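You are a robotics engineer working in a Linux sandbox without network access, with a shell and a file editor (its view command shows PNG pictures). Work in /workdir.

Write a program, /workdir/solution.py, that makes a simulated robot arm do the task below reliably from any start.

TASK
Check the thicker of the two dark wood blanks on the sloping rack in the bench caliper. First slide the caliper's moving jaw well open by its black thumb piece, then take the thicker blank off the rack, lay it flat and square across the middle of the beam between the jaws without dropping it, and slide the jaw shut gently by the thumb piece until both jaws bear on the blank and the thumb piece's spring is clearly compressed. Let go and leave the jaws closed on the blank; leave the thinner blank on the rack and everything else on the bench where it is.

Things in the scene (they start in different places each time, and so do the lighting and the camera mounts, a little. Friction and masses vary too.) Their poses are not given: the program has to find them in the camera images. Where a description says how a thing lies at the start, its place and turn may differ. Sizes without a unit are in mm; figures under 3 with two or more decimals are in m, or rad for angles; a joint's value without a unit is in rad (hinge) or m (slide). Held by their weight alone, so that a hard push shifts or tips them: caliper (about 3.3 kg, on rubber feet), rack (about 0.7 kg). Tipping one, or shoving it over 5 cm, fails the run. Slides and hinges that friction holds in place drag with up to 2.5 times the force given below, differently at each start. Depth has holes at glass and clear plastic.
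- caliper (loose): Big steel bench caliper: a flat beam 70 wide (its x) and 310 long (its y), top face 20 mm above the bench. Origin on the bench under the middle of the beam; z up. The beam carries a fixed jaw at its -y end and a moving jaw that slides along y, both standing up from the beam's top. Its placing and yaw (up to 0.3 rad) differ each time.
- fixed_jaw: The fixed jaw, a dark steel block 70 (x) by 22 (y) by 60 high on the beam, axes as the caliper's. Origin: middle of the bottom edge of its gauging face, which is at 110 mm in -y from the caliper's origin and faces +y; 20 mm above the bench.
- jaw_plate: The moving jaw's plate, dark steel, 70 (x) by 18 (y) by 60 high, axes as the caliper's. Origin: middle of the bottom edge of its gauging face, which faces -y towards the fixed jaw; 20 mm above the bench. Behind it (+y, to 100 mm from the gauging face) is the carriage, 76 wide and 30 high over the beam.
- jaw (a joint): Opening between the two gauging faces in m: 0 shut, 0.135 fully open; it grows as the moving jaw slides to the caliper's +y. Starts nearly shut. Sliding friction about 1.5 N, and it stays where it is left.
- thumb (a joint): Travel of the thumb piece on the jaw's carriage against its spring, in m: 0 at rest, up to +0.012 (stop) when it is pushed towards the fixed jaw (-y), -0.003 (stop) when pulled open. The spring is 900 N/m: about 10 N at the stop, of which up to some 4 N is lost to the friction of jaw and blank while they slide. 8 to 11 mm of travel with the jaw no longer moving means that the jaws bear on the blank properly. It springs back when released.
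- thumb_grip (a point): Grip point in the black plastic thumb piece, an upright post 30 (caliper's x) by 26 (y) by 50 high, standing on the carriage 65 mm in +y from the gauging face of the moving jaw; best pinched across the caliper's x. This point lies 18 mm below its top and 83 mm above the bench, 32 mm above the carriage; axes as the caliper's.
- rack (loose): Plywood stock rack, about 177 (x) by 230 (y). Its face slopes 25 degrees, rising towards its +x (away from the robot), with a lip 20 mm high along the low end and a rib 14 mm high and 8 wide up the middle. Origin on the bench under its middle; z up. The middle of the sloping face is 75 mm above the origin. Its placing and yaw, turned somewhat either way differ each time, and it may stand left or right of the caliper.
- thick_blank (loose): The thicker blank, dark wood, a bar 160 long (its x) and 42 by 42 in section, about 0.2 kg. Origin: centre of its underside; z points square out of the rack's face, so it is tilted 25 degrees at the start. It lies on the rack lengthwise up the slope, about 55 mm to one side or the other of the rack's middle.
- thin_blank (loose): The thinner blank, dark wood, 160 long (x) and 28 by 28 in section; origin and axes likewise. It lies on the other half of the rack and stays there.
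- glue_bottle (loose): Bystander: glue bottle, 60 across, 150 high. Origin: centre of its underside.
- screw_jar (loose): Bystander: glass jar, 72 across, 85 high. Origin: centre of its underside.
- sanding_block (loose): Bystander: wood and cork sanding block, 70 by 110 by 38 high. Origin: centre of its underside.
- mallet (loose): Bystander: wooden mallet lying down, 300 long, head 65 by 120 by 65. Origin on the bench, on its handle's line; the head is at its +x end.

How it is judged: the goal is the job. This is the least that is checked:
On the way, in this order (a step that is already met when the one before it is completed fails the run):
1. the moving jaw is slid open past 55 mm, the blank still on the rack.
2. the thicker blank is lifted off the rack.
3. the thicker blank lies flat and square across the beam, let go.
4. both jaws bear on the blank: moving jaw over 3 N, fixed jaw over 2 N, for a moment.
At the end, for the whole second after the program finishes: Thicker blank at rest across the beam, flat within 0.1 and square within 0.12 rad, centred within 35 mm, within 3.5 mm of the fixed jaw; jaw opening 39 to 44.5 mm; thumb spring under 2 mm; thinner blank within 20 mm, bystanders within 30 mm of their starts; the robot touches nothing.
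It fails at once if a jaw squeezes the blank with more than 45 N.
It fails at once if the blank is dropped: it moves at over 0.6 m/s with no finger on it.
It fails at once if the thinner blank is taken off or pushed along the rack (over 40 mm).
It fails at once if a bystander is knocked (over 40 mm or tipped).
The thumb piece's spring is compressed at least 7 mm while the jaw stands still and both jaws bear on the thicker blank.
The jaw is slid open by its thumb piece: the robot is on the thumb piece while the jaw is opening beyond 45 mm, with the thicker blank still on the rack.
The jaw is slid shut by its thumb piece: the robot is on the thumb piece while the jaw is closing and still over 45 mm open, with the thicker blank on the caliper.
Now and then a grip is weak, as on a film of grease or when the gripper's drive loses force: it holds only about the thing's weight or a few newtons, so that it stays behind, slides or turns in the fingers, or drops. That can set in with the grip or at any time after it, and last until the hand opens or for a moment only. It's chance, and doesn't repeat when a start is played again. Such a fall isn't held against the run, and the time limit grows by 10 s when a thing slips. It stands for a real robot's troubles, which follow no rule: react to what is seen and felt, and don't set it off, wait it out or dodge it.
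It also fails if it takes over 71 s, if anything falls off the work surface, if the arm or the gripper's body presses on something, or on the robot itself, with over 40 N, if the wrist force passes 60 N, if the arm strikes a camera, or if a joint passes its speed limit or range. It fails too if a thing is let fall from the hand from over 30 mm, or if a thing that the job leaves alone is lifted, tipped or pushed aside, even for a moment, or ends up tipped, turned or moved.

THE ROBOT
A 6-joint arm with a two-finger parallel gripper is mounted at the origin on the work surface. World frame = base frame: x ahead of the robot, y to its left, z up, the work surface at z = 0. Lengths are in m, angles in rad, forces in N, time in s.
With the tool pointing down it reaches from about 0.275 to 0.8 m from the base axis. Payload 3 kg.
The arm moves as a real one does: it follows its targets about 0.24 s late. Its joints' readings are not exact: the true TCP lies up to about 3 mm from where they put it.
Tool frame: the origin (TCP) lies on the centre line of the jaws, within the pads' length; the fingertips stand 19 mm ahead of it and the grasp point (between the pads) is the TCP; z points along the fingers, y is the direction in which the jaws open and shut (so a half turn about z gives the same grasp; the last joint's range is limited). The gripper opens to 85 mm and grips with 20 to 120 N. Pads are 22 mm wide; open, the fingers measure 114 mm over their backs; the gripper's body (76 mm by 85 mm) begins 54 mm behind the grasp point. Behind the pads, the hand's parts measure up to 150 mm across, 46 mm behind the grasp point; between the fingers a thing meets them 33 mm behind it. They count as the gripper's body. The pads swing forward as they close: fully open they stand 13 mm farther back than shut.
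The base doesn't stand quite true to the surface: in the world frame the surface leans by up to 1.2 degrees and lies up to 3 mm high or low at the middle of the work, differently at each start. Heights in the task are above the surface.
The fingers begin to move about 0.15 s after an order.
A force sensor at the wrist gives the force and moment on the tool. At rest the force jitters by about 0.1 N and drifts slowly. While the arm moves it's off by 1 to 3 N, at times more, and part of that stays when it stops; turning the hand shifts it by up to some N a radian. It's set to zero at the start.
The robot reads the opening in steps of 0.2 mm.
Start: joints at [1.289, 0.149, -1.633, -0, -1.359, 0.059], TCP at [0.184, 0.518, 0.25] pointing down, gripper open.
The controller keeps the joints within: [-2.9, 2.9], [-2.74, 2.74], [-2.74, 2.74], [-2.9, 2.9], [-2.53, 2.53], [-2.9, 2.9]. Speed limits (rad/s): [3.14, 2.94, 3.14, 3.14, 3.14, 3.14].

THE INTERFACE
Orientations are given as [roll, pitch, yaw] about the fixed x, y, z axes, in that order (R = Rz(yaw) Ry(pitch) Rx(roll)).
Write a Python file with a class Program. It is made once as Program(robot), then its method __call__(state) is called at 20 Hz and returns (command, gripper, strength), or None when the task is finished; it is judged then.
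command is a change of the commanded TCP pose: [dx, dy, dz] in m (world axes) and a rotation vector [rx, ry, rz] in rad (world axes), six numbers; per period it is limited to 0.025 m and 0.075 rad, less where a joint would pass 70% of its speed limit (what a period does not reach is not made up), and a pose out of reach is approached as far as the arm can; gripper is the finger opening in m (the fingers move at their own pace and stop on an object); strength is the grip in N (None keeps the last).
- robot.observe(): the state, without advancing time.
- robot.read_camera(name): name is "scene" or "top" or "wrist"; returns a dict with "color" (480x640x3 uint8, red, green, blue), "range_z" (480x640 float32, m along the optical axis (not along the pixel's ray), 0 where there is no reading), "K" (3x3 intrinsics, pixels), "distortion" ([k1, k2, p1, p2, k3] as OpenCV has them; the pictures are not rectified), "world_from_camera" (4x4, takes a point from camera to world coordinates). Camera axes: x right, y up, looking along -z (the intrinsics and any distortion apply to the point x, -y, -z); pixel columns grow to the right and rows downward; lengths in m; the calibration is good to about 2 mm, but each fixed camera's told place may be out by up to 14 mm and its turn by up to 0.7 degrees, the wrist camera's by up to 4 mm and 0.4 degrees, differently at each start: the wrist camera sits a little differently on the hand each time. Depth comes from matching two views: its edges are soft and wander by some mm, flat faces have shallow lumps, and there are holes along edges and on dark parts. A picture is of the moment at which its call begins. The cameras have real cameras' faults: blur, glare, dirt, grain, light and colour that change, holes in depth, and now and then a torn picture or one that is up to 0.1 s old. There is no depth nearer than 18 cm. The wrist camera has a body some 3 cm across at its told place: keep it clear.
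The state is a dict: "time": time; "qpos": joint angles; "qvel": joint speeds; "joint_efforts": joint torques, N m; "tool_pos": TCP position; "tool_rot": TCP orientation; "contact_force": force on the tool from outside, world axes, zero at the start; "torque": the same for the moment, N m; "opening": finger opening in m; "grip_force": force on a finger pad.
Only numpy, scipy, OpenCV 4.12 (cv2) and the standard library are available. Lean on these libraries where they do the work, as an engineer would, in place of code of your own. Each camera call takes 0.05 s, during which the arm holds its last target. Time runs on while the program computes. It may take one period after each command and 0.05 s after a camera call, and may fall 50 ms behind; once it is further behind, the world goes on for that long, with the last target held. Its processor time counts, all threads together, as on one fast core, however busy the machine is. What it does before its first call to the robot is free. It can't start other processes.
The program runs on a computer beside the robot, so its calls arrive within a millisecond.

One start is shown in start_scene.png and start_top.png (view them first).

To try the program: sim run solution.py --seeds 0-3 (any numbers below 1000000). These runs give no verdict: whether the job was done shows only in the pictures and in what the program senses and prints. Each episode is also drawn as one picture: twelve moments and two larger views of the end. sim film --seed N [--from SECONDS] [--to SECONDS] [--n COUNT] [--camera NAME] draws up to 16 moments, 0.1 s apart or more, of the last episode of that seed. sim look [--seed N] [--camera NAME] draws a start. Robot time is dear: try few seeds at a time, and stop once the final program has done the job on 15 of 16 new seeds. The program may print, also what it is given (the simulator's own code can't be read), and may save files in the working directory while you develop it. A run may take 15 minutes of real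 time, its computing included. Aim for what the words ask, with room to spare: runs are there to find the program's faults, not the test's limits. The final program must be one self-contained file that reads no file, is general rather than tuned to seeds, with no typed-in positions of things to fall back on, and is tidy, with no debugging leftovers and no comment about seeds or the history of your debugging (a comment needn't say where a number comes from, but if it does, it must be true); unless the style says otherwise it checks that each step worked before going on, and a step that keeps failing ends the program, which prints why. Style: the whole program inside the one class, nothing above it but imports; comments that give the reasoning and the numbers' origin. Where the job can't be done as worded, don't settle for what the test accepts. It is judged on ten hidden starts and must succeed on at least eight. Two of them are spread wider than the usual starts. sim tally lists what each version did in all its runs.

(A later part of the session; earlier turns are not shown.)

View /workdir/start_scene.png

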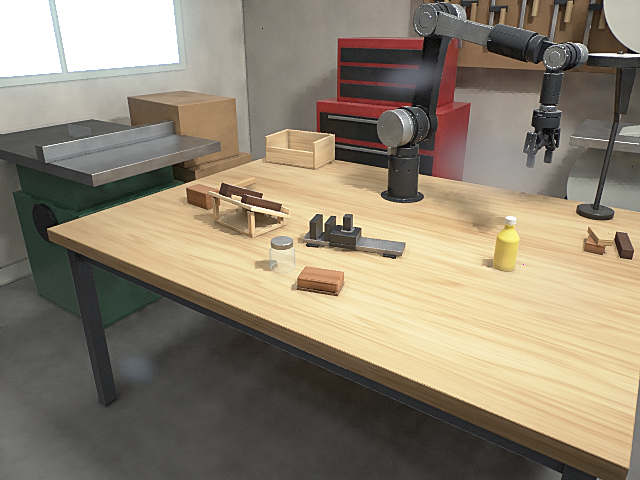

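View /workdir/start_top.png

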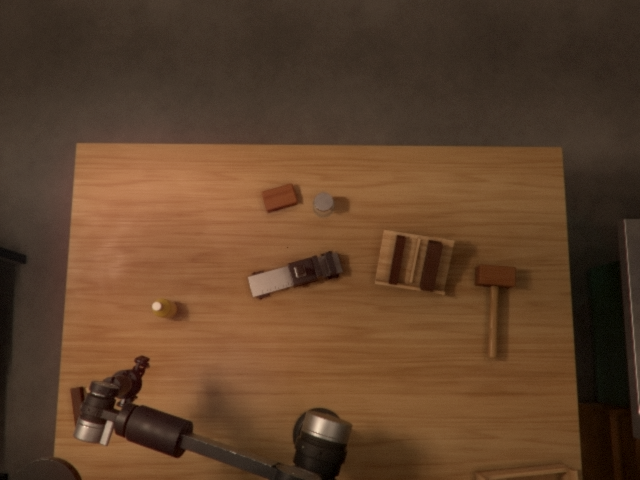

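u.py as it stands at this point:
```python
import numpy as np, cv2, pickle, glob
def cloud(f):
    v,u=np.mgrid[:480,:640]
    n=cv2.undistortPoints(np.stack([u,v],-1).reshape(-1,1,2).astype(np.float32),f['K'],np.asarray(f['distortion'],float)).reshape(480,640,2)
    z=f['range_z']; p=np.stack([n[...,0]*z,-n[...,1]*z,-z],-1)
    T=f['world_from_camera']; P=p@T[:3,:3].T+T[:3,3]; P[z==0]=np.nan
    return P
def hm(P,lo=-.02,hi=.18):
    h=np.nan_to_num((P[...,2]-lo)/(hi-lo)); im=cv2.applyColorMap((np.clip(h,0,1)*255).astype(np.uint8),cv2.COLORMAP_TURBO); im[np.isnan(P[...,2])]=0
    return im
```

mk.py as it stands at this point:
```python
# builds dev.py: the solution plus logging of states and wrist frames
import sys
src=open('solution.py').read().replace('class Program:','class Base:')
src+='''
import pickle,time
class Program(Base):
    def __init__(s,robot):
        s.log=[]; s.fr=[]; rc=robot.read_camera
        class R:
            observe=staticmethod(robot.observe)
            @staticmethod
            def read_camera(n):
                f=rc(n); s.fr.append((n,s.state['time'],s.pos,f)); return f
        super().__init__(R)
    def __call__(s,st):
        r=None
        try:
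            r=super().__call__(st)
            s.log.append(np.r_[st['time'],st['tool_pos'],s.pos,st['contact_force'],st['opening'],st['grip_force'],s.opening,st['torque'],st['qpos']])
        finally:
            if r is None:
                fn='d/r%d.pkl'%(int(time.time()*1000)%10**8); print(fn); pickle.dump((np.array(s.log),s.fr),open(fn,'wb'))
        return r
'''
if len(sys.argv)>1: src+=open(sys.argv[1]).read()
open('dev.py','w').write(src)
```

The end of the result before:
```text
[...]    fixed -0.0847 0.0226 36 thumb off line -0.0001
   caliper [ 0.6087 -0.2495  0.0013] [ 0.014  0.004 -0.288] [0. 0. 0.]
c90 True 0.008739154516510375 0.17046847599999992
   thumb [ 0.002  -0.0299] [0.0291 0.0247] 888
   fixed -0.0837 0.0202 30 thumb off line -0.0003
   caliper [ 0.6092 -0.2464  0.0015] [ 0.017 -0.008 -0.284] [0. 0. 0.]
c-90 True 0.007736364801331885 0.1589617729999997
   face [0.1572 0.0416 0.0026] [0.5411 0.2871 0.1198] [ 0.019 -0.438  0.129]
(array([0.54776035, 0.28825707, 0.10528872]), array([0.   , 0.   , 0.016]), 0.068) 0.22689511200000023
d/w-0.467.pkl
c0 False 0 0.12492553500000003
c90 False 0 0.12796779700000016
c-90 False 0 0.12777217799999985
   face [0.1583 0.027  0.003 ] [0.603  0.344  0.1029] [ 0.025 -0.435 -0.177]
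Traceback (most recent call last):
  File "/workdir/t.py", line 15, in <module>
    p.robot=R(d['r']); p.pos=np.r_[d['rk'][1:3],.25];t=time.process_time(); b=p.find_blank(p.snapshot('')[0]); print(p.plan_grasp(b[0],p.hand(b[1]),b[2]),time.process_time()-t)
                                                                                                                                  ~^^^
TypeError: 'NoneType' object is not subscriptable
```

```bash
cd /workdir; python3 -c "
from u import *
d=pickle.load(open('d/w-0.467.pkl','rb'))
cv2.imwrite('a.png',np.vstack([np.hstack([f['color'][...,::-1],hm(cloud(f))]) for f in d['r'][:2]]))
"
```

View /workdir/a.png

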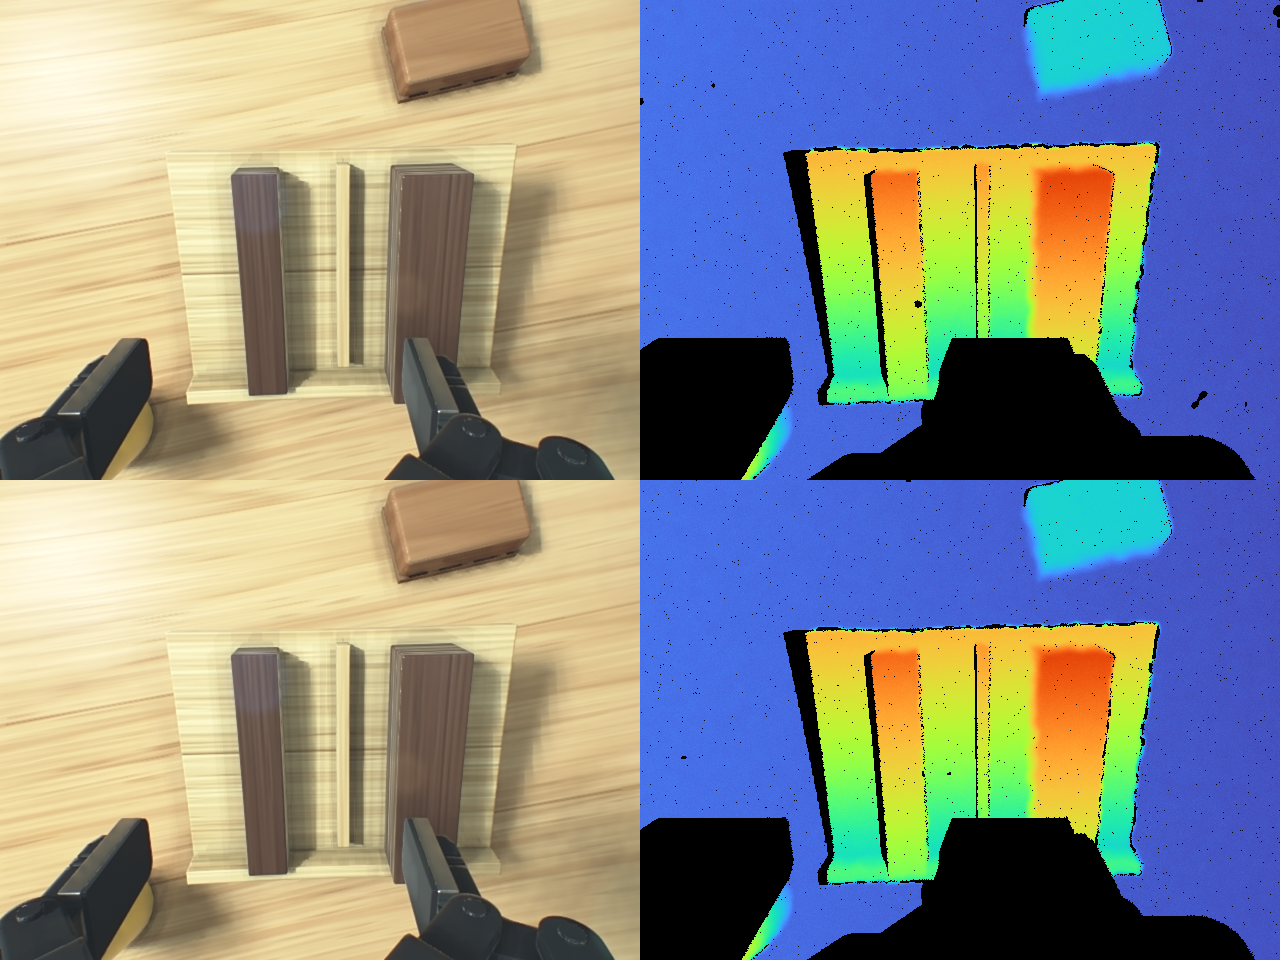

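```bash
cd /workdir; python3 mk.py; sim run dev.py --seeds 0-1
```

```text
seed 0: ran (49.74 s, 0.29 s of it while the program computed)
  peaks (forces smoothed over 0.04 s; joint_speed as a share of its limit): {'wrist_N': 30.38, 'joint_speed': 0.46}
  printed:
       match [0.581 0.237] 0.07 0.026210038
       match [ 0.611 -0.255] -0.28 0.016731724
       match [ 0.635 -0.177] -0.35 0.030075412
       match [ 0.491 -0.489] 0.14 0.033219185
       thumb [-0.0061 -0.0299] [0.0286 0.0247] 925
       fixed -0.0849 0.0211 49 thumb off line -0.0005
       caliper [ 0.6074 -0.2476  0.0016] [ 0.022 -0.001 -0.285] [0. 0. 0.]
    [  4.2 s] caliper at [ 0.607 -0.248  0.002], 8.9 mm open
       thumb [ 0.002  -0.0351] [0.0282 0.0252] 934
       thumb [-0.0003  0.0707] [0.0298 0.0252] 1259
       fixed -0.1914 0.0217 44 thumb off line -0.0
       caliper [ 0.6085 -0.2481  0.0021] [ 0.021 -0.001 -0.286] [-0.0015 -0.0005  0.    ]
    [ 16.2 s] jaw opened to 115.4 mm
       face [0.1558 0.0416 0.0028] [0.5418 0.2878 0.12  ] [ 0.024 -0.437  0.125]
       face [0.1571 0.0269 0.0034] [0.5635 0.172  0.1043] [ 0.025 -0.437  0.128]
    touch [ 0.03855917 -0.07399735  1.08856737]
       thumb [0.0003 0.0722] [0.0285 0.0248] 1066
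       fixed -0.1933 0.0225 37 thumb off line 0.0001
       caliper [ 0.6087 -0.2483  0.0016] [ 0.022 -0.001 -0.285] [-0.0015 -0.0005  0.    ]
       face [0.1566 0.041  0.0029] [ 0.5944 -0.2984  0.0628] [ 0.021 -0.001 -0.28 ]
       blank [ 0.0005 -0.0508  0.0623] [1.    0.005 0.   ] [-0.  0.  1.]
    [ 32.7 s] the blank lies across the beam
       -0.0 3.73;   0.2 3.87;   1.2 3.69;   2.3 3.72;   3.5 3.74;   4.5 3.76;   5.4 3.82;   6.2 4.55;   6.8 5.12;   7.5 5.70;   8.2 6.21;   8.8 6.77;   9.5 7.51;   10.2 8.10;   10.9 8.89;   11.5 9.38;   12.2 10.00;   12.9 10.65;   13.4 13.31;   thumb [ 0.0001 -0.0038] [0.0281 0.0256] 970
       fixed -0.1174 0.0224 41 thumb off line 0.0001
       caliper [ 0.6086 -0.2484  0.0015] [ 0.022 -0.001 -0.283] [-0.0015 -0.0005  0.    ]
       face [0.1563 0.0409 0.0034] [ 0.5835 -0.3361  0.0617] [ 0.021 -0.001 -0.284]
    [ 48.2 s] jaw closed to 41.4 mm
       blank [ 0.0005 -0.0899  0.0622] [ 1. -0.  0.] [-0.     0.001  1.   ]
    [ 48.2 s] done: the jaws are closed on the thicker blank
    d/r14448659.pkl
seed 1: ran (46.8 s, 0.4 s of it while the program computed)
  peaks (forces smoothed over 0.04 s; joint_speed as a share of its limit): {'wrist_N': 27.2, 'joint_speed': 0.46}
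  printed:
       match [ 0.623 -0.243] -0.07 0.026779452
       match [0.533 0.111] 0.28 0.017128495
       match [0.509 0.189] 0.28 0.028730111
       match [0.551 0.033] 0.28 0.033100516
       thumb [ 0.0047 -0.0453] [0.0286 0.0245] 978
       fixed -0.0915 0.0212 46 thumb off line 0.0003
       caliper [0.5418 0.0971 0.0031] [0.011 0.012 0.275] [0. 0. 0.]
    [  3.0 s] caliper at [0.542 0.097 0.003], 15.5 mm open
       thumb [ 0.004  -0.0327] [0.0287 0.024 ] 934
       thumb [0.0001 0.0703] [0.0276 0.025 ] 1155
       fixed -0.1916 0.0217 44 thumb off line 0.0004
       caliper [0.5429 0.0934 0.0036] [0.01  0.012 0.273] [-0.0004 -0.0036  0.    ]
    [ 14.9 s] jaw opened to 115.6 mm
       face [0.1553 0.0396 0.0034] [ 0.6143 -0.3185  0.1152] [ 0.003 -0.427 -0.048]
       face [0.1699 0.0393 0.0036] [ 0.6327 -0.3677  0.0792] [-0.035 -0.422  0.088]
       face [0.1557 0.0272 0.0031] [ 0.6245 -0.2099  0.1023] [-0.003 -0.425 -0.054]
    touch [ 0.1496542   0.27464413 -0.51541958]
       thumb [0.0002 0.0718] [0.0286 0.0246] 1061
       fixed -0.192 0.0206 36 thumb off line 0.0
       caliper [0.5428 0.0942 0.0033] [0.011 0.012 0.273] [-0.0004 -0.0036  0.    ]
       face [0.1556 0.0402 0.003 ] [0.5561 0.0441 0.0644] [0.009 0.011 0.291]
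       blank [-0.0014 -0.0512  0.0616] [1.    0.018 0.001] [-0.001  0.002  1.   ]
    [ 29.5 s] the blank lies across the beam
       -1.7 3.70;   -0.9 3.96;   0.1 3.91;   1.6 3.84;   3.1 3.66;   4.9 4.01;   5.9 3.81;   6.8 3.89;   7.6 4.02;   8.3 4.63;   9.0 5.26;   9.7 5.96;   10.4 6.68;   11.1 7.21;   11.8 7.71;   12.5 8.24;   13.2 9.02;   13.9 9.67;   14.6 10.16;   15.3 10.84;   thumb [ 0.     -0.0048] [0.028  0.0252] 960
       fixed -0.1162 0.0207 39 thumb off line 0.0004
       caliper [0.5424 0.0941 0.0032] [0.011 0.012 0.276] [-0.0004 -0.0036  0.    ]
       face [0.1543 0.0405 0.0035] [0.5671 0.0061 0.064 ] [0.008 0.01  0.272]
    [ 45.2 s] jaw closed to 40.2 mm
       blank [-0.001  -0.0908  0.0618] [ 1.    -0.004  0.002] [-0.002  0.002  1.   ]
    [ 45.2 s] done: the jaws are closed on the thicker blank
    d/r14448139.pkl
seed 0 drawn, picture: /workdir/pics/film_11_0.png
seed 1 drawn, picture: /workdir/pics/film_11_1.png
2 run
```

View /workdir/pics/film_11_0.png

```bash
cd /workdir; cat > lg.py <<'E'
import sys,pickle,numpy as np
from scipy.spatial.transform import Rotation as R
L,_=pickle.load(open(sys.argv[1],'rb')); r=R.from_euler('z',-float(sys.argv[2])); a,b,k=float(sys.argv[3]),float(sys.argv[4]),int(sys.argv[5])
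for l in L[(L[:,0]>a)&(L[:,0]<b)][::k]:
    print('%.2f'%l[0],'p %.1f %.1f %.1f'%tuple(r.apply(l[1:4])*1e3),'| e %.1f %.1f %.1f'%tuple(r.apply(l[4:7]-l[1:4])*1e3),'| F %.1f %.1f %.1f'%tuple(r.apply(l[7:10])),'| o %.1f g %.0f'%(l[10]*1e3,l[11]))
E
python3 lg.py d/r14448659.pkl -0.285 8.5 47 4; echo; python3 lg.py d/r14448139.pkl 0.273 32 43 3
```

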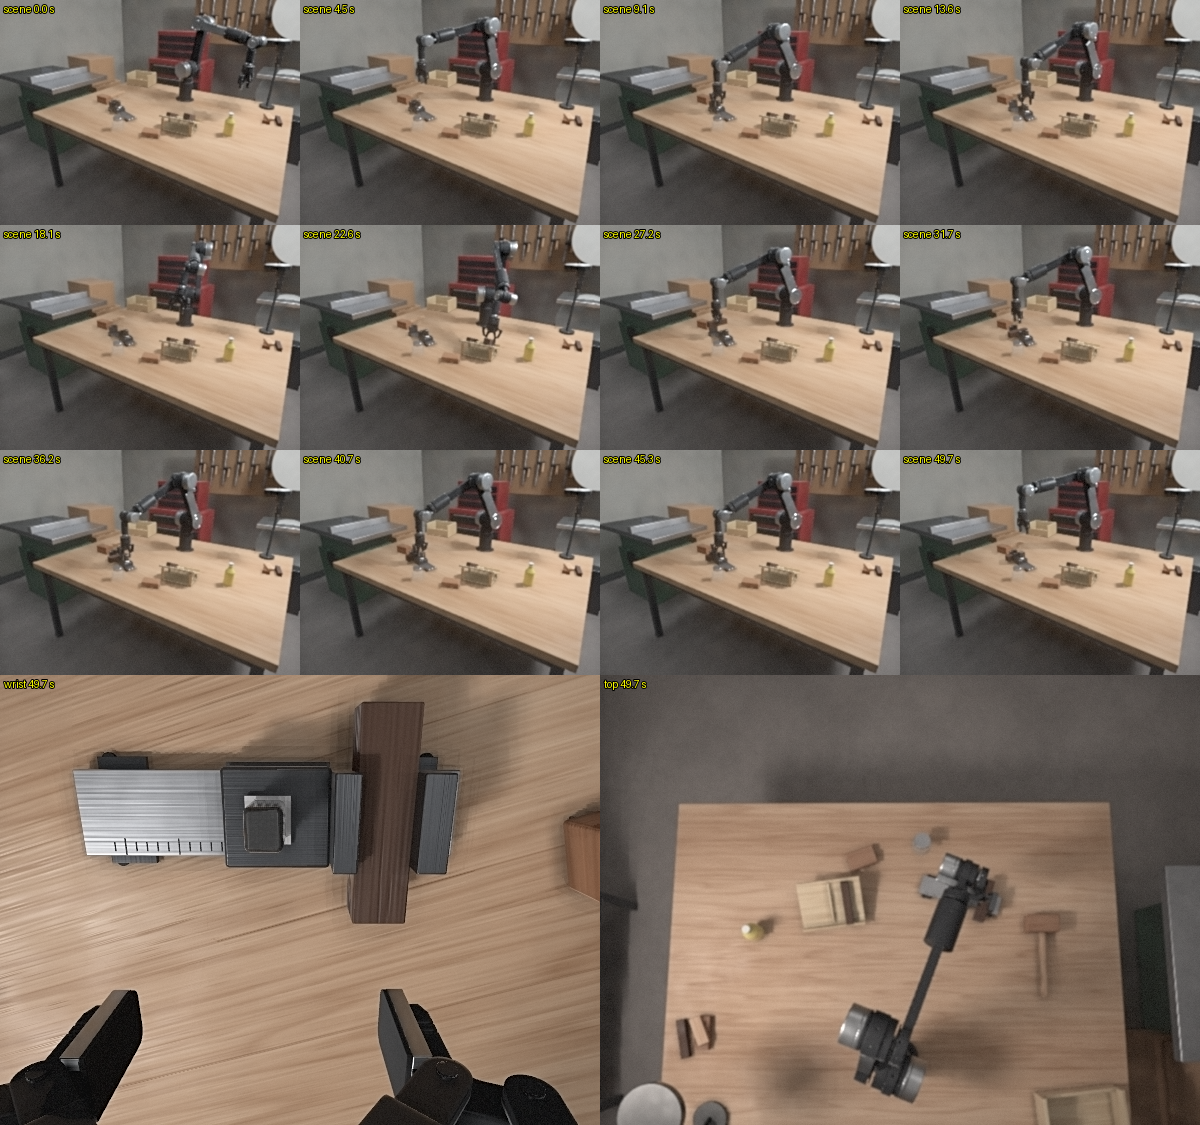

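```text
8.53 p 653.9 -105.0 88.7 | e 0.1 -0.1 -4.9 | F 0.1 -2.6 -0.4 | o 56.0 g 0
8.72 p 654.0 -105.1 85.2 | e -0.0 -0.1 -1.4 | F 0.5 -2.9 0.2 | o 56.0 g 0
8.93 p 654.1 -105.1 84.7 | e -0.1 -0.1 -0.9 | F 0.3 -3.0 0.3 | o 56.0 g 0
9.12 p 654.1 -104.8 84.4 | e -0.1 -0.4 -0.7 | F 0.4 -2.9 0.3 | o 56.0 g 0
9.32 p 654.0 -104.7 84.3 | e -0.0 -0.5 -0.5 | F 0.3 -2.9 0.1 | o 42.8 g 0
9.53 p 653.7 -104.7 84.4 | e -0.2 -0.5 -0.0 | F -14.0 -2.9 17.3 | o 29.7 g 27
9.72 p 653.7 -104.7 84.4 | e -0.8 -0.5 0.7 | F -14.1 -3.2 17.4 | o 29.7 g 27
9.93 p 653.6 -104.7 84.3 | e -1.2 -0.5 1.8 | F -11.7 -3.2 24.3 | o 29.5 g 53
10.12 p 653.5 -104.7 84.3 | e -1.6 -0.0 3.0 | F -8.9 -3.2 29.1 | o 29.5 g 54
10.32 p 653.4 -104.6 84.4 | e -1.7 4.0 4.0 | F -0.2 -3.2 18.7 | o 29.5 g 53
10.53 p 653.1 -104.6 84.5 | e -1.1 12.0 4.5 | F 9.8 -3.3 6.9 | o 29.5 g 51
10.72 p 653.0 -101.8 84.7 | e -0.5 20.5 4.7 | F 13.0 -6.3 1.5 | o 29.5 g 51
10.93 p 653.1 -92.6 84.8 | e -0.1 25.1 4.9 | F 12.2 -7.2 0.2 | o 29.5 g 51
11.12 p 653.3 -80.0 84.9 | e 0.1 27.8 5.1 | F 9.8 -7.2 0.7 | o 29.5 g 51
11.32 p 653.4 -65.5 85.0 | e 0.3 29.0 5.2 | F 7.9 -7.3 0.7 | o 29.5 g 51
11.53 p 653.6 -50.0 85.2 | e 0.4 28.6 5.4 | F 7.1 -6.9 0.0 | o 29.5 g 51
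11.72 p 653.7 -34.8 85.4 | e 0.5 26.6 5.5 | F 6.6 -7.0 1.0 | o 29.5 g 51
11.93 p 653.9 -20.8 85.5 | e 0.5 23.2 5.6 | F 5.5 -6.9 0.7 | o 29.5 g 51
12.12 p 654.0 -8.9 85.7 | e 0.6 18.4 5.6 | F 4.7 -6.9 -3.7 | o 29.5 g 50
12.32 p 653.9 0.9 85.8 | e 0.9 11.7 5.2 | F 8.2 -6.0 -7.0 | o 29.5 g 50
12.53 p 653.9 5.8 85.9 | e 1.2 7.0 4.9 | F 9.1 -5.9 -5.6 | o 29.5 g 50
12.72 p 654.0 7.2 85.9 | e 1.4 5.5 4.8 | F 7.3 -6.2 -4.2 | o 29.5 g 50
12.93 p 654.0 7.5 85.8 | e 1.6 5.3 4.7 | F 7.4 -6.2 -4.2 | o 29.5 g 50
13.12 p 653.8 8.2 85.9 | e 1.7 4.5 4.7 | F 0.4 -3.1 0.7 | o 42.7 g 0
13.32 p 654.1 11.4 86.8 | e 1.5 1.4 22.2 | F 0.5 -3.3 -0.1 | o 56.0 g 0
13.53 p 653.1 12.9 98.6 | e 2.5 -0.1 49.7 | F -0.4 -2.4 -1.4 | o 56.0 g 0
13.72 p 656.0 13.5 134.8 | e -1.1 -3.1 17.2 | F -0.4 -2.8 0.6 | o 56.0 g 0
13.93 p 655.5 13.6 149.5 | e -3.4 -13.0 8.8 | F 0.3 -3.5 0.1 | o 75.7 g 0
14.12 p 653.4 10.8 155.9 | e -6.1 -27.0 13.0 | F 0.4 -2.2 -0.0 | o 84.9 g 0
14.32 p 651.5 -2.4 167.1 | e -10.4 -35.4 15.5 | F 0.6 -2.2 -0.3 | o 84.9 g 0
14.53 p 648.0 -21.9 181.5 | e -13.9 -40.3 16.5 | F 1.3 -2.0 0.5 | o 84.9 g 0
14.72 p 641.4 -45.2 196.0 | e -14.2 -41.4 17.5 | F 1.5 -3.3 0.4 | o 84.9 g 0
14.93 p 633.3 -69.5 209.8 | e -12.3 -38.8 17.5 | F 1.7 -3.0 -0.6 | o 84.9 g 0
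15.12 p 624.5 -92.1 221.2 | e -8.2 -32.9 16.7 | F 0.9 -1.6 -0.1 | o 84.9 g 0
15.32 p 619.4 -111.0 233.2 | e -6.0 -23.9 10.9 | F 0.7 -1.6 -0.7 | o 84.9 g 0
15.53 p 615.8 -123.9 241.3 | e -3.0 -13.4 4.3 | F 1.4 -1.5 -0.0 | o 84.9 g 0
15.72 p 614.2 -130.0 244.9 | e -1.4 -7.2 0.7 | F 2.1 -0.9 0.3 | o 84.9 g 0
15.93 p 613.3 -134.2 245.7 | e -0.5 -3.0 -0.1 | F 1.7 -0.9 -0.3 | o 84.9 g 0
16.12 p 612.9 -136.5 246.0 | e -0.1 -0.7 -0.4 | F 1.7 -1.1 -0.0 | o 84.9 g 0
16.48 p 612.8 -137.0 246.2 | e -5.1 11.0 -0.2 | F 1.5 -1.0 -0.1 | o 84.9 g 0
16.68 p 609.8 -135.1 250.0 | e -16.9 41.7 -2.5 | F 1.4 -1.7 0.8 | o 84.9 g 0
16.88 p 597.9 -111.5 248.9 | e -28.4 69.3 0.8 | F 2.3 -1.9 0.4 | o 84.9 g 0
17.07 p 579.2 -67.8 251.1 | e -39.4 90.9 1.3 | F 3.0 -2.6 0.9 | o 84.9 g 0
17.27 p 553.5 -8.3 254.0 | e -47.0 104.7 1.6 | F 2.3 -1.7 0.6 | o 84.9 g 0
17.48 p 522.5 64.0 256.9 | e -50.2 107.4 1.9 | F 2.7 0.4 -1.1 | o 84.9 g 0
17.68 p 489.7 137.6 260.2 | e -49.2 103.9 1.6 | F -0.1 0.2 0.2 | o 84.9 g 0
17.88 p 457.6 208.9 263.3 | e -43.9 91.4 1.0 | F 1.9 0.3 -0.1 | o 84.9 g 0
18.07 p 428.9 271.9 266.0 | e -34.5 70.9 0.1 | F 0.9 0.4 0.8 | o 84.9 g 0
18.27 p 406.0 321.1 271.8 | e -21.8 43.8 -4.8 | F 1.3 -0.7 1.2 | o 84.9 g 0
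18.48 p 390.3 350.7 271.1 | e -7.3 17.1 -3.9 | F 1.3 -0.4 0.3 | o 84.9 g 0
18.68 p 383.8 362.6 267.1 | e -0.8 5.2 0.1 | F 1.4 -0.5 0.4 | o 84.9 g 0
18.88 p 383.2 366.6 267.5 | e -0.2 1.2 -0.3 | F 1.3 -0.6 0.7 | o 84.9 g 0
19.23 p 383.0 367.8 267.7 | e 3.6 4.9 -10.3 | F 1.5 -0.8 0.8 | o 84.9 g 0
19.43 p 385.0 372.1 262.9 | e 22.6 29.3 -63.0 | F 1.0 -1.2 1.5 | o 72.8 g 0
19.62 p 397.0 395.6 224.7 | e 23.5 23.6 -60.3 | F 0.8 0.2 1.0 | o 67.9 g 0
19.82 p 411.0 416.0 179.0 | e 11.6 4.3 -19.7 | F 1.2 -0.7 -0.6 | o 67.9 g 0
20.02 p 418.4 421.3 164.4 | e 10.0 1.8 -18.7 | F 1.2 -0.8 0.8 | o 67.9 g 0
20.23 p 425.5 423.2 152.9 | e 10.0 3.6 -24.5 | F 0.7 -0.8 0.9 | o 67.9 g 0
20.43 p 432.8 425.7 136.1 | e 9.1 4.2 -22.7 | F 1.2 -0.3 0.9 | o 67.9 g 0
20.62 p 439.3 428.8 119.9 | e 5.7 2.7 -14.1 | F 1.7 -0.9 0.2 | o 67.9 g 0
20.82 p 443.5 430.8 109.5 | e 1.6 0.8 -3.9 | F 1.1 -0.9 0.7 | o 67.9 g 0
21.02 p 444.9 431.6 106.8 | e 0.3 -0.0 -1.2 | F 1.1 -0.5 0.8 | o 67.9 g 0
21.23 p 445.1 431.9 106.4 | e 0.0 -0.3 -0.9 | F 1.4 -0.6 0.9 | o 67.9 g 0
21.43 p 445.1 431.8 106.2 | e -0.0 -0.3 -0.7 | F 1.3 -0.4 0.9 | o 67.9 g 0
21.62 p 445.1 431.8 106.1 | e -0.0 -0.2 -0.6 | F 1.2 -0.5 0.8 | o 55.0 g 0
21.82 p 445.3 432.0 106.3 | e -0.2 -0.4 -0.8 | F -0.3 -1.2 1.8 | o 41.7 g 21
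22.02 p 445.4 432.1 106.4 | e -0.3 -0.5 -0.9 | F -2.3 -2.0 5.1 | o 41.3 g 61
22.23 p 445.4 432.1 106.4 | e -0.3 -0.6 -0.8 | F -1.9 -1.6 4.3 | o 41.3 g 61
22.43 p 445.4 432.1 106.4 | e -0.3 -0.6 6.8 | F -1.8 -1.6 4.4 | o 41.3 g 61
22.62 p 445.6 431.7 107.1 | e -0.5 -0.2 13.6 | F 0.9 -0.9 -1.4 | o 41.3 g 61
22.82 p 445.6 431.5 116.5 | e -0.6 0.0 4.2 | F 1.3 0.1 -0.9 | o 41.3 g 61
23.02 p 445.5 431.6 120.5 | e -0.5 -0.1 0.2 | F 1.2 -0.6 -0.9 | o 41.3 g 61
23.23 p 445.4 431.5 120.9 | e -0.3 0.1 6.1 | F 1.1 -0.6 -1.0 | o 41.3 g 61
23.43 p 445.1 431.1 124.3 | e -0.1 0.5 43.5 | F 1.2 -0.3 -1.6 | o 41.3 g 61
23.62 p 445.8 431.0 152.6 | e -0.8 0.6 56.1 | F 2.1 0.1 -1.0 | o 41.3 g 61
23.82 p 446.8 431.5 193.7 | e -1.1 -1.9 21.3 | F 2.7 -0.2 0.1 | o 41.3 g 61
24.02 p 446.0 431.0 212.1 | e 5.6 -16.7 2.9 | F 1.1 -0.2 -0.8 | o 41.3 g 61
24.23 p 448.8 422.2 215.5 | e 14.0 -37.7 -0.5 | F 1.6 -0.2 -0.7 | o 41.3 g 61
24.43 p 460.2 398.6 218.8 | e 18.8 -56.7 -3.8 | F 1.3 -0.5 -0.1 | o 41.3 g 61
24.62 p 474.3 360.6 218.0 | e 24.7 -71.7 -3.0 | F 1.4 0.1 -0.3 | o 41.3 g 61
24.82 p 492.3 311.7 217.1 | e 29.5 -83.3 -2.1 | F 0.9 -0.0 -2.2 | o 41.3 g 61
25.02 p 511.2 253.1 215.2 | e 35.0 -89.3 -0.2 | F 1.6 -0.9 -2.6 | o 41.3 g 61
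25.23 p 535.8 191.6 219.2 | e 35.1 -92.8 -4.2 | F 3.2 -1.9 -0.7 | o 41.3 g 61
25.43 p 560.1 127.5 219.5 | e 34.0 -90.5 -4.5 | F 1.1 -0.9 -2.3 | o 41.3 g 61
25.62 p 583.9 64.7 220.0 | e 31.1 -83.0 -5.0 | F 1.2 -1.8 -1.4 | o 41.3 g 61
25.82 p 605.7 6.9 220.3 | e 26.5 -70.6 -5.3 | F 1.3 -1.6 -1.3 | o 41.3 g 61
26.02 p 624.1 -41.4 220.2 | e 20.6 -55.5 -5.2 | F 1.3 -1.9 -1.4 | o 41.3 g 61
26.23 p 638.4 -79.1 220.0 | e 13.6 -36.8 -5.0 | F 1.2 -1.9 -1.3 | o 41.3 g 61
26.43 p 647.7 -105.0 219.5 | e 5.9 -15.3 -6.0 | F 2.3 -1.7 -1.5 | o 41.3 g 61
26.62 p 652.2 -116.8 215.4 | e 1.4 -3.5 -34.9 | F 1.4 -1.2 -0.9 | o 41.3 g 61
26.82 p 656.2 -119.5 198.2 | e -2.6 -0.8 -62.6 | F 0.9 -1.9 -0.5 | o 41.3 g 61
27.02 p 655.1 -119.7 156.3 | e -1.5 -0.6 -34.2 | F 2.0 -1.7 -2.0 | o 41.3 g 61
27.23 p 654.1 -119.8 129.8 | e -0.5 -0.5 -7.8 | F 1.6 -1.2 -2.1 | o 41.3 g 61
27.43 p 654.1 -120.0 124.6 | e -0.5 -0.3 -5.3 | F 1.6 -1.0 -1.4 | o 41.3 g 61
27.62 p 654.0 -120.0 121.9 | e -0.4 -0.3 -13.5 | F 1.5 -1.1 -0.9 | o 41.3 g 61
27.82 p 653.8 -120.0 113.3 | e -0.2 -0.3 -20.2 | F 1.6 -1.0 -1.2 | o 41.3 g 61
28.02 p 653.7 -120.1 99.5 | e -0.1 -0.2 -20.2 | F 1.9 -0.7 -1.1 | o 41.3 g 61
28.23 p 653.5 -120.2 85.3 | e 0.1 -0.2 -12.9 | F 1.2 -1.0 -1.4 | o 41.3 g 61
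28.43 p 653.5 -120.2 75.8 | e 0.1 -0.1 -3.8 | F 1.3 -1.4 -1.3 | o 41.3 g 61
28.62 p 653.6 -120.2 73.3 | e -0.0 -0.1 -1.2 | F 1.7 -1.1 -1.7 | o 41.3 g 61
28.82 p 653.7 -120.2 72.9 | e -0.1 -0.1 -0.8 | F 1.6 -1.1 -1.5 | o 41.3 g 61
29.02 p 653.7 -120.2 72.7 | e -0.1 -0.1 -4.4 | F 1.6 -0.9 -1.3 | o 41.3 g 61
29.23 p 653.7 -120.3 70.4 | e -0.1 -0.0 -7.1 | F 1.6 -1.6 -1.4 | o 41.3 g 61
29.43 p 653.6 -120.3 65.7 | e 0.0 -0.0 -7.4 | F 1.6 -1.2 -1.1 | o 41.3 g 61
29.62 p 653.6 -120.3 60.8 | e 0.0 -0.0 -7.5 | F 1.2 -0.8 -2.0 | o 41.3 g 61
29.82 p 653.6 -120.3 55.9 | e 0.0 0.0 -5.3 | F 1.5 -0.5 -1.3 | o 41.3 g 61
30.02 p 653.6 -120.3 52.2 | e 0.1 0.0 -3.7 | F 1.5 -1.1 -1.4 | o 41.3 g 61
30.23 p 653.7 -120.3 50.0 | e -0.0 0.0 -3.5 | F 1.7 -1.0 -1.5 | o 41.3 g 61
30.43 p 653.7 -120.4 48.1 | e -0.1 0.1 -0.7 | F 0.4 -0.8 6.3 | o 41.3 g 62
30.62 p 653.7 -120.4 48.1 | e -0.1 0.0 -0.6 | F -0.2 -0.7 11.9 | o 41.3 g 62
30.82 p 653.9 -119.9 47.8 | e -0.3 -0.4 8.2 | F 2.4 7.1 4.0 | o 56.0 g 1
31.02 p 653.6 -119.8 47.9 | e 0.0 -0.5 39.9 | F 4.3 5.9 0.8 | o 56.0 g 0
31.23 p 648.9 -119.2 67.0 | e 4.7 -1.1 55.5 | F 2.3 -0.3 -0.5 | o 56.0 g 0
31.43 p 653.7 -119.7 108.0 | e -0.0 -0.6 29.4 | F 1.4 -2.0 0.8 | o 56.0 g 0
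31.62 p 653.8 -119.7 131.7 | e -14.5 12.1 43.6 | F 1.7 -1.0 0.6 | o 56.0 g 0
31.82 p 647.1 -117.1 161.5 | e -30.9 30.1 75.3 | F 2.7 -1.0 -0.7 | o 82.2 g 0
32.02 p 628.7 -100.4 217.0 | e -16.4 16.9 30.3 | F 0.7 -0.7 1.4 | o 84.9 g 0
32.23 p 617.5 -89.2 245.4 | e -5.2 5.7 1.9 | F 1.5 -1.0 0.6 | o 84.9 g 0
32.42 p 613.3 -85.0 246.4 | e -1.0 1.5 0.8 | F 1.6 -1.2 0.2 | o 84.9 g 0
32.62 p 612.6 -83.5 247.2 | e -0.3 -0.0 0.0 | F 1.7 -1.3 0.1 | o 84.9 g 0
32.98 p 612.4 -83.2 247.7 | e 1.1 2.0 -3.2 | F 1.6 -1.2 0.2 | o 84.9 g 0
33.17 p 612.2 -82.1 247.3 | e 4.5 7.7 -10.7 | F 2.3 -1.1 0.6 | o 58.7 g 0
33.38 p 613.7 -77.0 245.8 | e 8.0 13.1 -21.4 | F 1.2 -1.9 0.9 | o 56.0 g 0
33.58 p 618.2 -68.2 236.1 | e 9.8 17.4 -27.0 | F 2.0 -1.5 0.4 | o 56.0 g 0
33.77 p 624.1 -56.3 222.2 | e 10.8 19.8 -29.7 | F 2.7 -2.3 0.3 | o 56.0 g 0
33.98 p 630.8 -42.7 206.4 | e 10.7 20.0 -30.0 | F 1.2 -2.8 0.9 | o 56.0 g 0
34.17 p 636.8 -28.8 189.4 | e 10.4 18.1 -26.9 | F 0.8 -3.9 -0.3 | o 56.0 g 0
34.38 p 641.2 -16.2 172.8 | e 10.1 14.2 -20.5 | F 0.5 -3.0 1.1 | o 56.0 g 0
34.58 p 644.1 -6.2 159.0 | e 9.5 8.9 -12.1 | F -0.1 -3.4 -0.1 | o 56.0 g 0
34.77 p 647.3 0.2 151.6 | e 6.6 3.1 -7.1 | F 0.7 -2.2 0.5 | o 56.0 g 0
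34.98 p 650.5 2.6 147.9 | e 3.4 0.7 -15.3 | F 0.2 -3.3 0.3 | o 56.0 g 0
35.17 p 654.3 3.0 139.6 | e -0.4 0.3 -25.9 | F 0.4 -3.3 0.5 | o 56.0 g 0
35.38 p 656.5 3.2 124.4 | e -2.6 0.2 -28.5 | F 0.7 -2.5 0.4 | o 56.0 g 0
35.58 p 654.5 3.0 104.1 | e -0.6 0.3 -17.5 | F 1.3 -3.3 0.0 | o 56.0 g 0
35.77 p 654.0 3.0 91.3 | e -0.1 0.4 -5.2 | F 0.8 -2.6 -0.4 | o 56.0 g 0
35.98 p 654.1 3.0 87.8 | e -0.2 0.4 -1.6 | F 0.5 -3.0 0.3 | o 56.0 g 0
36.17 p 654.1 3.5 87.1 | e -0.2 -0.2 -0.9 | F 0.4 -2.9 0.3 | o 56.0 g 0
36.38 p 654.0 3.5 86.9 | e -0.1 -0.1 -0.7 | F 0.4 -2.9 0.4 | o 56.0 g 0
36.58 p 654.0 3.5 86.8 | e -0.1 -0.2 -0.6 | F 0.4 -2.8 0.1 | o 50.2 g 0
36.77 p 654.0 3.5 86.8 | e -0.1 -0.1 -0.6 | F -1.4 -2.8 4.2 | o 29.7 g 27
36.98 p 653.9 3.5 86.8 | e -0.1 -0.1 -0.5 | F -1.5 -2.8 4.1 | o 29.7 g 27
37.17 p 654.0 3.5 86.8 | e -0.1 -0.2 -0.3 | F -1.9 -2.9 6.9 | o 29.3 g 54
37.38 p 654.0 3.5 86.8 | e -0.2 -0.2 -0.1 | F -1.9 -2.9 6.9 | o 29.3 g 54
37.58 p 653.9 3.5 86.8 | e -0.2 -2.1 0.1 | F -2.0 -2.9 6.8 | o 29.3 g 54
37.77 p 653.9 3.5 86.8 | e -0.2 -6.4 0.3 | F -2.0 -3.0 6.9 | o 29.3 g 54
37.98 p 653.9 3.5 86.8 | e -0.3 -12.8 0.3 | F -2.0 -3.0 6.9 | o 29.3 g 55
38.17 p 653.9 0.6 86.8 | e -0.3 -18.1 0.5 | F -2.2 -0.3 8.8 | o 29.3 g 55
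38.38 p 653.9 -6.2 86.8 | e -0.3 -20.6 0.6 | F -1.6 0.2 6.8 | o 29.3 g 55
38.58 p 653.7 -15.4 86.7 | e -0.2 -21.2 0.6 | F 0.9 1.2 2.2 | o 29.3 g 54
38.77 p 653.4 -28.8 86.7 | e 0.3 -17.6 0.3 | F 10.3 0.9 -5.5 | o 29.3 g 53
38.98 p 653.3 -39.0 86.4 | e 0.9 -16.4 0.4 | F 10.1 1.1 5.4 | o 29.3 g 54
39.17 p 653.5 -48.3 86.2 | e 0.8 -14.8 0.9 | F -0.2 1.2 13.0 | o 29.3 g 55
39.38 p 653.5 -56.7 86.2 | e 0.8 -12.4 1.2 | F 0.3 1.0 11.6 | o 29.3 g 55
39.58 p 653.4 -63.3 86.1 | e 0.9 -9.4 1.6 | F 0.9 1.1 8.9 | o 29.3 g 55
39.77 p 653.4 -68.0 86.1 | e 0.9 -6.0 1.9 | F 1.6 0.6 7.0 | o 29.3 g 55
39.98 p 653.4 -70.3 86.1 | e 0.9 -3.7 2.1 | F 2.4 0.9 4.9 | o 29.3 g 54
40.17 p 653.4 -71.4 86.2 | e 1.0 -2.6 2.0 | F 3.9 1.1 -1.5 | o 29.3 g 53
40.38 p 653.4 -71.8 86.2 | e 1.1 -2.8 1.9 | F 3.9 1.0 -2.7 | o 29.3 g 53
40.58 p 653.4 -72.3 86.2 | e 1.2 -3.1 1.7 | F 4.1 1.2 -4.9 | o 29.3 g 53
40.77 p 653.4 -73.3 86.2 | e 1.3 -2.9 1.5 | F 3.4 1.0 -5.8 | o 29.3 g 53
40.98 p 653.4 -74.5 86.3 | e 1.3 -2.5 1.0 | F 3.4 0.9 -12.0 | o 29.3 g 52
41.17 p 653.5 -75.6 86.3 | e 1.3 -2.1 0.3 | F 2.1 1.1 -15.9 | o 29.3 g 51
41.38 p 653.5 -76.6 86.3 | e 1.2 -2.0 -0.5 | F -0.7 1.1 -16.1 | o 29.3 g 51
41.58 p 653.6 -77.4 86.3 | e 1.0 -1.9 -1.1 | F -4.2 1.5 -12.8 | o 29.3 g 52
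41.77 p 653.6 -78.1 86.2 | e 0.8 -2.0 -1.4 | F -5.4 2.1 -8.7 | o 29.3 g 52
41.98 p 653.6 -78.8 86.2 | e 0.7 -2.1 -1.7 | F -4.2 2.6 -7.1 | o 29.3 g 52
42.17 p 653.6 -79.5 86.2 | e 0.6 -2.3 -2.0 | F -2.7 3.1 -6.4 | o 29.3 g 52
42.38 p 653.6 -80.1 86.1 | e 0.6 -2.4 -2.2 | F -2.1 3.7 -5.4 | o 29.3 g 53
42.58 p 653.5 -80.8 86.1 | e 0.5 -2.5 -2.4 | F -2.3 4.2 -4.1 | o 29.3 g 53
42.77 p 653.5 -81.5 86.1 | e 0.5 -2.6 -2.5 | F -2.2 4.9 -3.1 | o 29.3 g 53
42.98 p 653.5 -82.2 86.1 | e 0.4 -2.7 -2.6 | F -2.6 5.6 -2.2 | o 29.3 g 53
43.17 p 653.5 -82.8 86.1 | e 0.4 -2.9 -2.6 | F -2.3 6.2 -1.8 | o 29.3 g 53
43.38 p 653.5 -83.5 86.1 | e 0.3 -3.0 -2.7 | F -2.2 6.8 -1.7 | o 29.3 g 53
43.58 p 653.5 -84.2 86.0 | e 0.3 -3.1 -2.7 | F -2.1 7.3 -1.6 | o 29.3 g 53
43.77 p 653.5 -84.9 86.0 | e 0.2 -3.3 -2.8 | F -2.1 7.9 -1.1 | o 29.3 g 53
43.98 p 653.5 -85.3 86.0 | e 0.2 -3.7 -2.8 | F -2.5 10.9 -0.4 | o 29.3 g 53
44.17 p 653.5 -85.3 86.0 | e 0.1 -0.5 -2.7 | F -3.0 13.7 0.2 | o 29.3 g 53
44.38 p 653.5 -85.3 86.0 | e -0.0 4.5 -2.6 | F -3.0 13.5 0.2 | o 29.3 g 53
44.58 p 653.5 -85.3 86.0 | e -0.2 5.4 -2.6 | F -3.0 13.6 0.1 | o 29.3 g 53
44.77 p 653.6 -85.0 86.0 | e -0.3 5.0 -2.6 | F -4.5 7.8 0.0 | o 29.3 g 53
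44.98 p 653.6 -84.7 86.0 | e -0.5 4.8 -2.6 | F -5.0 7.6 0.4 | o 29.3 g 53
45.17 p 653.8 -85.2 86.1 | e -0.7 5.3 -2.7 | F 0.8 -3.6 1.0 | o 35.3 g 0
45.38 p 655.2 -84.4 86.0 | e -2.1 4.5 6.2 | F 0.5 -3.1 0.1 | o 56.0 g 0
45.58 p 654.2 -81.2 86.6 | e -1.1 1.3 48.1 | F 1.1 -3.4 -0.9 | o 56.0 g 0
45.77 p 650.4 -79.5 115.5 | e 2.4 -0.5 28.7 | F -0.1 -3.0 0.4 | o 56.0 g 0
45.98 p 653.5 -79.8 140.5 | e -2.8 -0.3 9.2 | F 0.6 -3.2 0.1 | o 68.9 g 0
46.17 p 651.2 -79.6 146.5 | e -4.6 -0.8 13.6 | F 0.5 -3.1 0.1 | o 84.9 g 0
46.38 p 649.3 -79.5 157.0 | e -8.3 -1.3 17.4 | F 0.5 -2.4 -0.5 | o 84.9 g 0
46.58 p 646.7 -79.2 172.0 | e -12.1 -2.1 18.9 | F 0.9 -2.5 0.5 | o 84.9 g 0
46.77 p 641.3 -78.7 188.1 | e -13.3 -3.0 19.7 | F -0.1 -2.0 0.2 | o 84.9 g 0
46.98 p 634.8 -78.2 204.8 | e -13.0 -4.0 18.5 | F 1.4 -1.2 -0.3 | o 84.9 g 0

32.02 p 550.9 14.3 141.3 | e -1.8 0.2 -26.8 | F -1.6 1.4 0.1 | o 56.0 g 0
32.17 p 549.9 14.3 127.8 | e -0.8 0.3 -27.2 | F -1.2 1.1 0.4 | o 56.0 g 0
32.32 p 549.6 14.3 113.4 | e -0.5 0.3 -22.8 | F -1.4 1.6 -0.1 | o 56.0 g 0
32.47 p 549.3 14.2 100.6 | e -0.2 0.3 -13.5 | F -1.3 1.5 0.0 | o 56.0 g 0
32.62 p 549.2 14.3 92.0 | e -0.1 0.3 -5.0 | F -1.3 1.3 -0.2 | o 56.0 g 0
32.77 p 549.2 14.7 88.8 | e -0.1 -0.1 -1.8 | F -1.4 1.7 0.5 | o 56.0 g 0
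32.92 p 549.4 14.7 88.1 | e -0.3 -0.1 -1.1 | F -1.1 1.4 0.5 | o 56.0 g 0
33.07 p 549.4 14.7 87.9 | e -0.3 -0.1 -0.8 | F -1.3 1.6 0.4 | o 56.0 g 0
33.22 p 549.3 14.7 87.7 | e -0.2 -0.1 -0.7 | F -1.3 1.5 0.4 | o 56.0 g 0
33.37 p 549.3 14.7 87.6 | e -0.2 -0.1 -0.6 | F -1.3 1.5 0.2 | o 50.2 g 0
33.52 p 549.3 14.7 87.7 | e -0.2 -0.1 -0.6 | F -2.3 1.5 2.9 | o 29.7 g 27
33.67 p 549.3 14.7 87.7 | e -0.2 -0.1 -0.5 | F -2.0 1.5 3.9 | o 29.7 g 27
33.82 p 549.3 14.7 87.7 | e -0.2 -0.1 -0.5 | F -2.0 1.5 3.9 | o 29.7 g 27
33.97 p 549.3 14.7 87.7 | e -0.2 -0.1 -0.3 | F -2.6 1.4 7.2 | o 29.3 g 54
34.12 p 549.3 14.7 87.7 | e -0.2 -0.1 -0.2 | F -2.6 1.5 7.2 | o 29.3 g 54
34.27 p 549.3 14.7 87.7 | e -0.2 -0.9 0.0 | F -2.6 1.5 7.2 | o 29.3 g 54
34.42 p 549.3 14.7 87.7 | e -0.2 -3.0 0.2 | F -2.6 1.5 7.2 | o 29.3 g 54
34.57 p 549.3 14.7 87.7 | e -0.2 -6.5 0.3 | F -2.7 1.4 7.3 | o 29.3 g 54
34.72 p 549.3 14.7 87.7 | e -0.2 -11.3 0.5 | F -2.7 1.4 7.3 | o 29.3 g 55
34.87 p 549.3 13.0 87.7 | e -0.2 -15.3 0.6 | F -3.6 3.0 7.2 | o 29.3 g 55
35.02 p 549.3 9.1 87.7 | e -0.3 -18.1 0.9 | F -5.2 4.7 10.4 | o 29.3 g 55
35.17 p 549.4 3.5 87.6 | e -0.5 -19.6 1.1 | F -6.6 4.6 10.3 | o 29.3 g 55
35.32 p 549.3 -3.0 87.6 | e -0.6 -20.5 1.3 | F -6.3 4.7 9.3 | o 29.3 g 55
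35.47 p 549.3 -10.0 87.6 | e -0.6 -20.9 1.5 | F -5.3 5.3 8.5 | o 29.3 g 55
35.62 p 549.2 -17.3 87.6 | e -0.5 -20.7 1.6 | F -2.2 4.7 5.8 | o 29.3 g 54
35.77 p 549.0 -25.1 87.6 | e -0.3 -19.6 1.6 | F 3.4 5.6 2.8 | o 29.3 g 54
35.92 p 548.7 -33.4 87.7 | e 0.3 -17.0 1.5 | F 11.9 5.6 -1.5 | o 29.3 g 53
36.07 p 548.3 -39.9 87.7 | e 1.1 -15.2 1.4 | F 11.4 5.7 -2.5 | o 29.3 g 53
36.22 p 548.4 -45.5 87.5 | e 1.2 -13.1 1.5 | F 3.9 5.6 4.3 | o 29.3 g 54
36.37 p 548.5 -50.1 87.5 | e 1.1 -10.7 1.8 | F 0.1 4.9 8.9 | o 29.3 g 55
36.52 p 548.5 -53.5 87.5 | e 1.1 -8.0 2.0 | F -0.5 5.2 8.2 | o 29.3 g 55
36.67 p 548.5 -55.5 87.5 | e 1.1 -6.0 2.2 | F -0.2 5.2 7.2 | o 29.3 g 55
36.82 p 548.5 -56.3 87.5 | e 1.2 -5.2 2.3 | F 0.3 5.3 5.1 | o 29.3 g 54
36.97 p 548.5 -56.9 87.6 | e 1.2 -4.6 2.1 | F 2.7 5.7 -6.4 | o 29.3 g 53
37.12 p 548.5 -57.9 87.6 | e 1.3 -4.3 2.1 | F 2.1 5.4 -4.6 | o 29.3 g 53
37.27 p 548.5 -58.4 87.6 | e 1.3 -4.3 1.9 | F 1.9 5.5 -5.1 | o 29.3 g 53
37.42 p 548.6 -59.2 87.7 | e 1.4 -4.2 1.6 | F 2.0 5.6 -6.7 | o 29.3 g 53
37.57 p 548.6 -60.2 87.7 | e 1.4 -3.7 1.3 | F 1.8 5.5 -10.4 | o 29.3 g 52
37.72 p 548.6 -61.4 87.7 | e 1.4 -3.1 0.8 | F 1.3 5.6 -15.8 | o 29.3 g 51
37.87 p 548.6 -62.5 87.8 | e 1.4 -2.6 0.1 | F -0.6 5.4 -18.2 | o 29.3 g 51
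38.02 p 548.7 -63.9 87.8 | e 1.3 -1.8 -0.5 | F -2.7 5.4 -18.4 | o 29.3 g 51
38.17 p 548.8 -64.8 87.7 | e 1.2 -1.5 -1.0 | F -5.4 5.6 -15.7 | o 29.3 g 51
38.32 p 548.8 -65.5 87.7 | e 1.0 -1.4 -1.4 | F -7.1 5.4 -10.8 | o 29.3 g 52
38.47 p 548.8 -66.2 87.6 | e 0.9 -1.3 -1.6 | F -7.3 5.5 -7.8 | o 29.3 g 52
38.62 p 548.8 -66.8 87.6 | e 0.7 -1.3 -1.8 | F -6.4 5.5 -6.4 | o 29.3 g 53
38.77 p 548.8 -67.3 87.6 | e 0.7 -1.3 -2.0 | F -5.5 5.9 -5.5 | o 29.3 g 53
38.92 p 548.8 -67.9 87.6 | e 0.6 -1.4 -2.1 | F -4.7 6.4 -5.4 | o 29.3 g 53
39.07 p 548.7 -68.4 87.6 | e 0.6 -1.5 -2.3 | F -4.1 6.8 -4.8 | o 29.3 g 53
39.22 p 548.7 -68.9 87.6 | e 0.5 -1.6 -2.4 | F -3.9 7.5 -3.9 | o 29.3 g 53
39.37 p 548.7 -69.4 87.6 | e 0.5 -1.6 -2.5 | F -3.8 7.8 -3.2 | o 29.3 g 53
39.52 p 548.7 -70.0 87.5 | e 0.5 -1.7 -2.5 | F -3.9 8.1 -2.4 | o 29.3 g 53
39.67 p 548.7 -70.5 87.5 | e 0.4 -1.8 -2.6 | F -3.8 8.7 -1.9 | o 29.3 g 53
39.82 p 548.7 -71.0 87.5 | e 0.4 -1.8 -2.6 | F -3.9 9.3 -1.6 | o 29.3 g 53
39.97 p 548.7 -71.6 87.5 | e 0.4 -1.9 -2.6 | F -3.8 9.6 -1.5 | o 29.3 g 53
40.12 p 548.7 -72.1 87.5 | e 0.3 -2.0 -2.6 | F -3.9 10.2 -1.4 | o 29.3 g 53
40.27 p 548.7 -72.6 87.5 | e 0.3 -2.1 -2.6 | F -3.4 10.6 -1.3 | o 29.3 g 53
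40.42 p 548.7 -73.1 87.5 | e 0.3 -2.2 -2.6 | F -3.5 11.0 -1.1 | o 29.3 g 53
40.57 p 548.7 -73.7 87.5 | e 0.3 -2.2 -2.7 | F -3.5 11.5 -1.1 | o 29.3 g 53
40.72 p 548.7 -74.2 87.5 | e 0.2 -2.3 -2.7 | F -3.4 11.9 -1.0 | o 29.3 g 53
40.87 p 548.7 -74.7 87.5 | e 0.2 -2.4 -2.7 | F -3.4 12.4 -0.8 | o 29.3 g 53
41.02 p 548.7 -74.9 87.5 | e 0.2 -2.3 -2.7 | F -3.9 16.4 0.1 | o 29.3 g 53
41.17 p 548.7 -75.0 87.5 | e 0.1 0.6 -2.6 | F -4.3 18.5 0.7 | o 29.3 g 54
41.32 p 548.7 -75.0 87.5 | e 0.1 4.7 -2.6 | F -4.3 18.6 0.7 | o 29.3 g 54
41.47 p 548.7 -75.0 87.5 | e 0.0 6.5 -2.6 | F -4.5 18.6 1.0 | o 29.3 g 54
41.62 p 548.7 -74.5 87.5 | e -0.1 6.0 -2.5 | F -6.4 12.0 0.6 | o 29.3 g 54
41.77 p 548.8 -73.6 87.5 | e -0.4 5.1 -2.5 | F -8.9 11.2 1.9 | o 29.3 g 54
41.92 p 548.8 -73.3 87.5 | e -0.6 4.8 -2.5 | F -9.7 11.0 2.3 | o 29.3 g 54
42.07 p 548.8 -73.3 87.5 | e -0.6 4.8 -2.5 | F -9.8 10.9 2.2 | o 29.3 g 54
42.22 p 549.5 -74.0 87.6 | e -1.3 5.5 -2.7 | F -1.4 1.9 0.5 | o 42.7 g 0
42.37 p 550.8 -72.7 87.6 | e -2.6 4.2 6.1 | F -0.8 1.4 0.7 | o 56.0 g 0
42.52 p 549.7 -70.4 86.7 | e -1.5 1.9 39.7 | F -1.1 1.4 -0.6 | o 56.0 g 0
42.67 p 545.3 -69.0 99.1 | e 2.9 0.5 45.9 | F -2.2 2.3 -0.1 | o 56.0 g 0
42.82 p 546.2 -68.6 125.4 | e 1.4 0.1 21.2 | F -0.6 1.8 0.9 | o 56.0 g 0
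42.97 p 547.8 -68.7 140.5 | e -1.9 0.1 10.7 | F -1.1 1.0 0.2 | o 68.9 g 0
```

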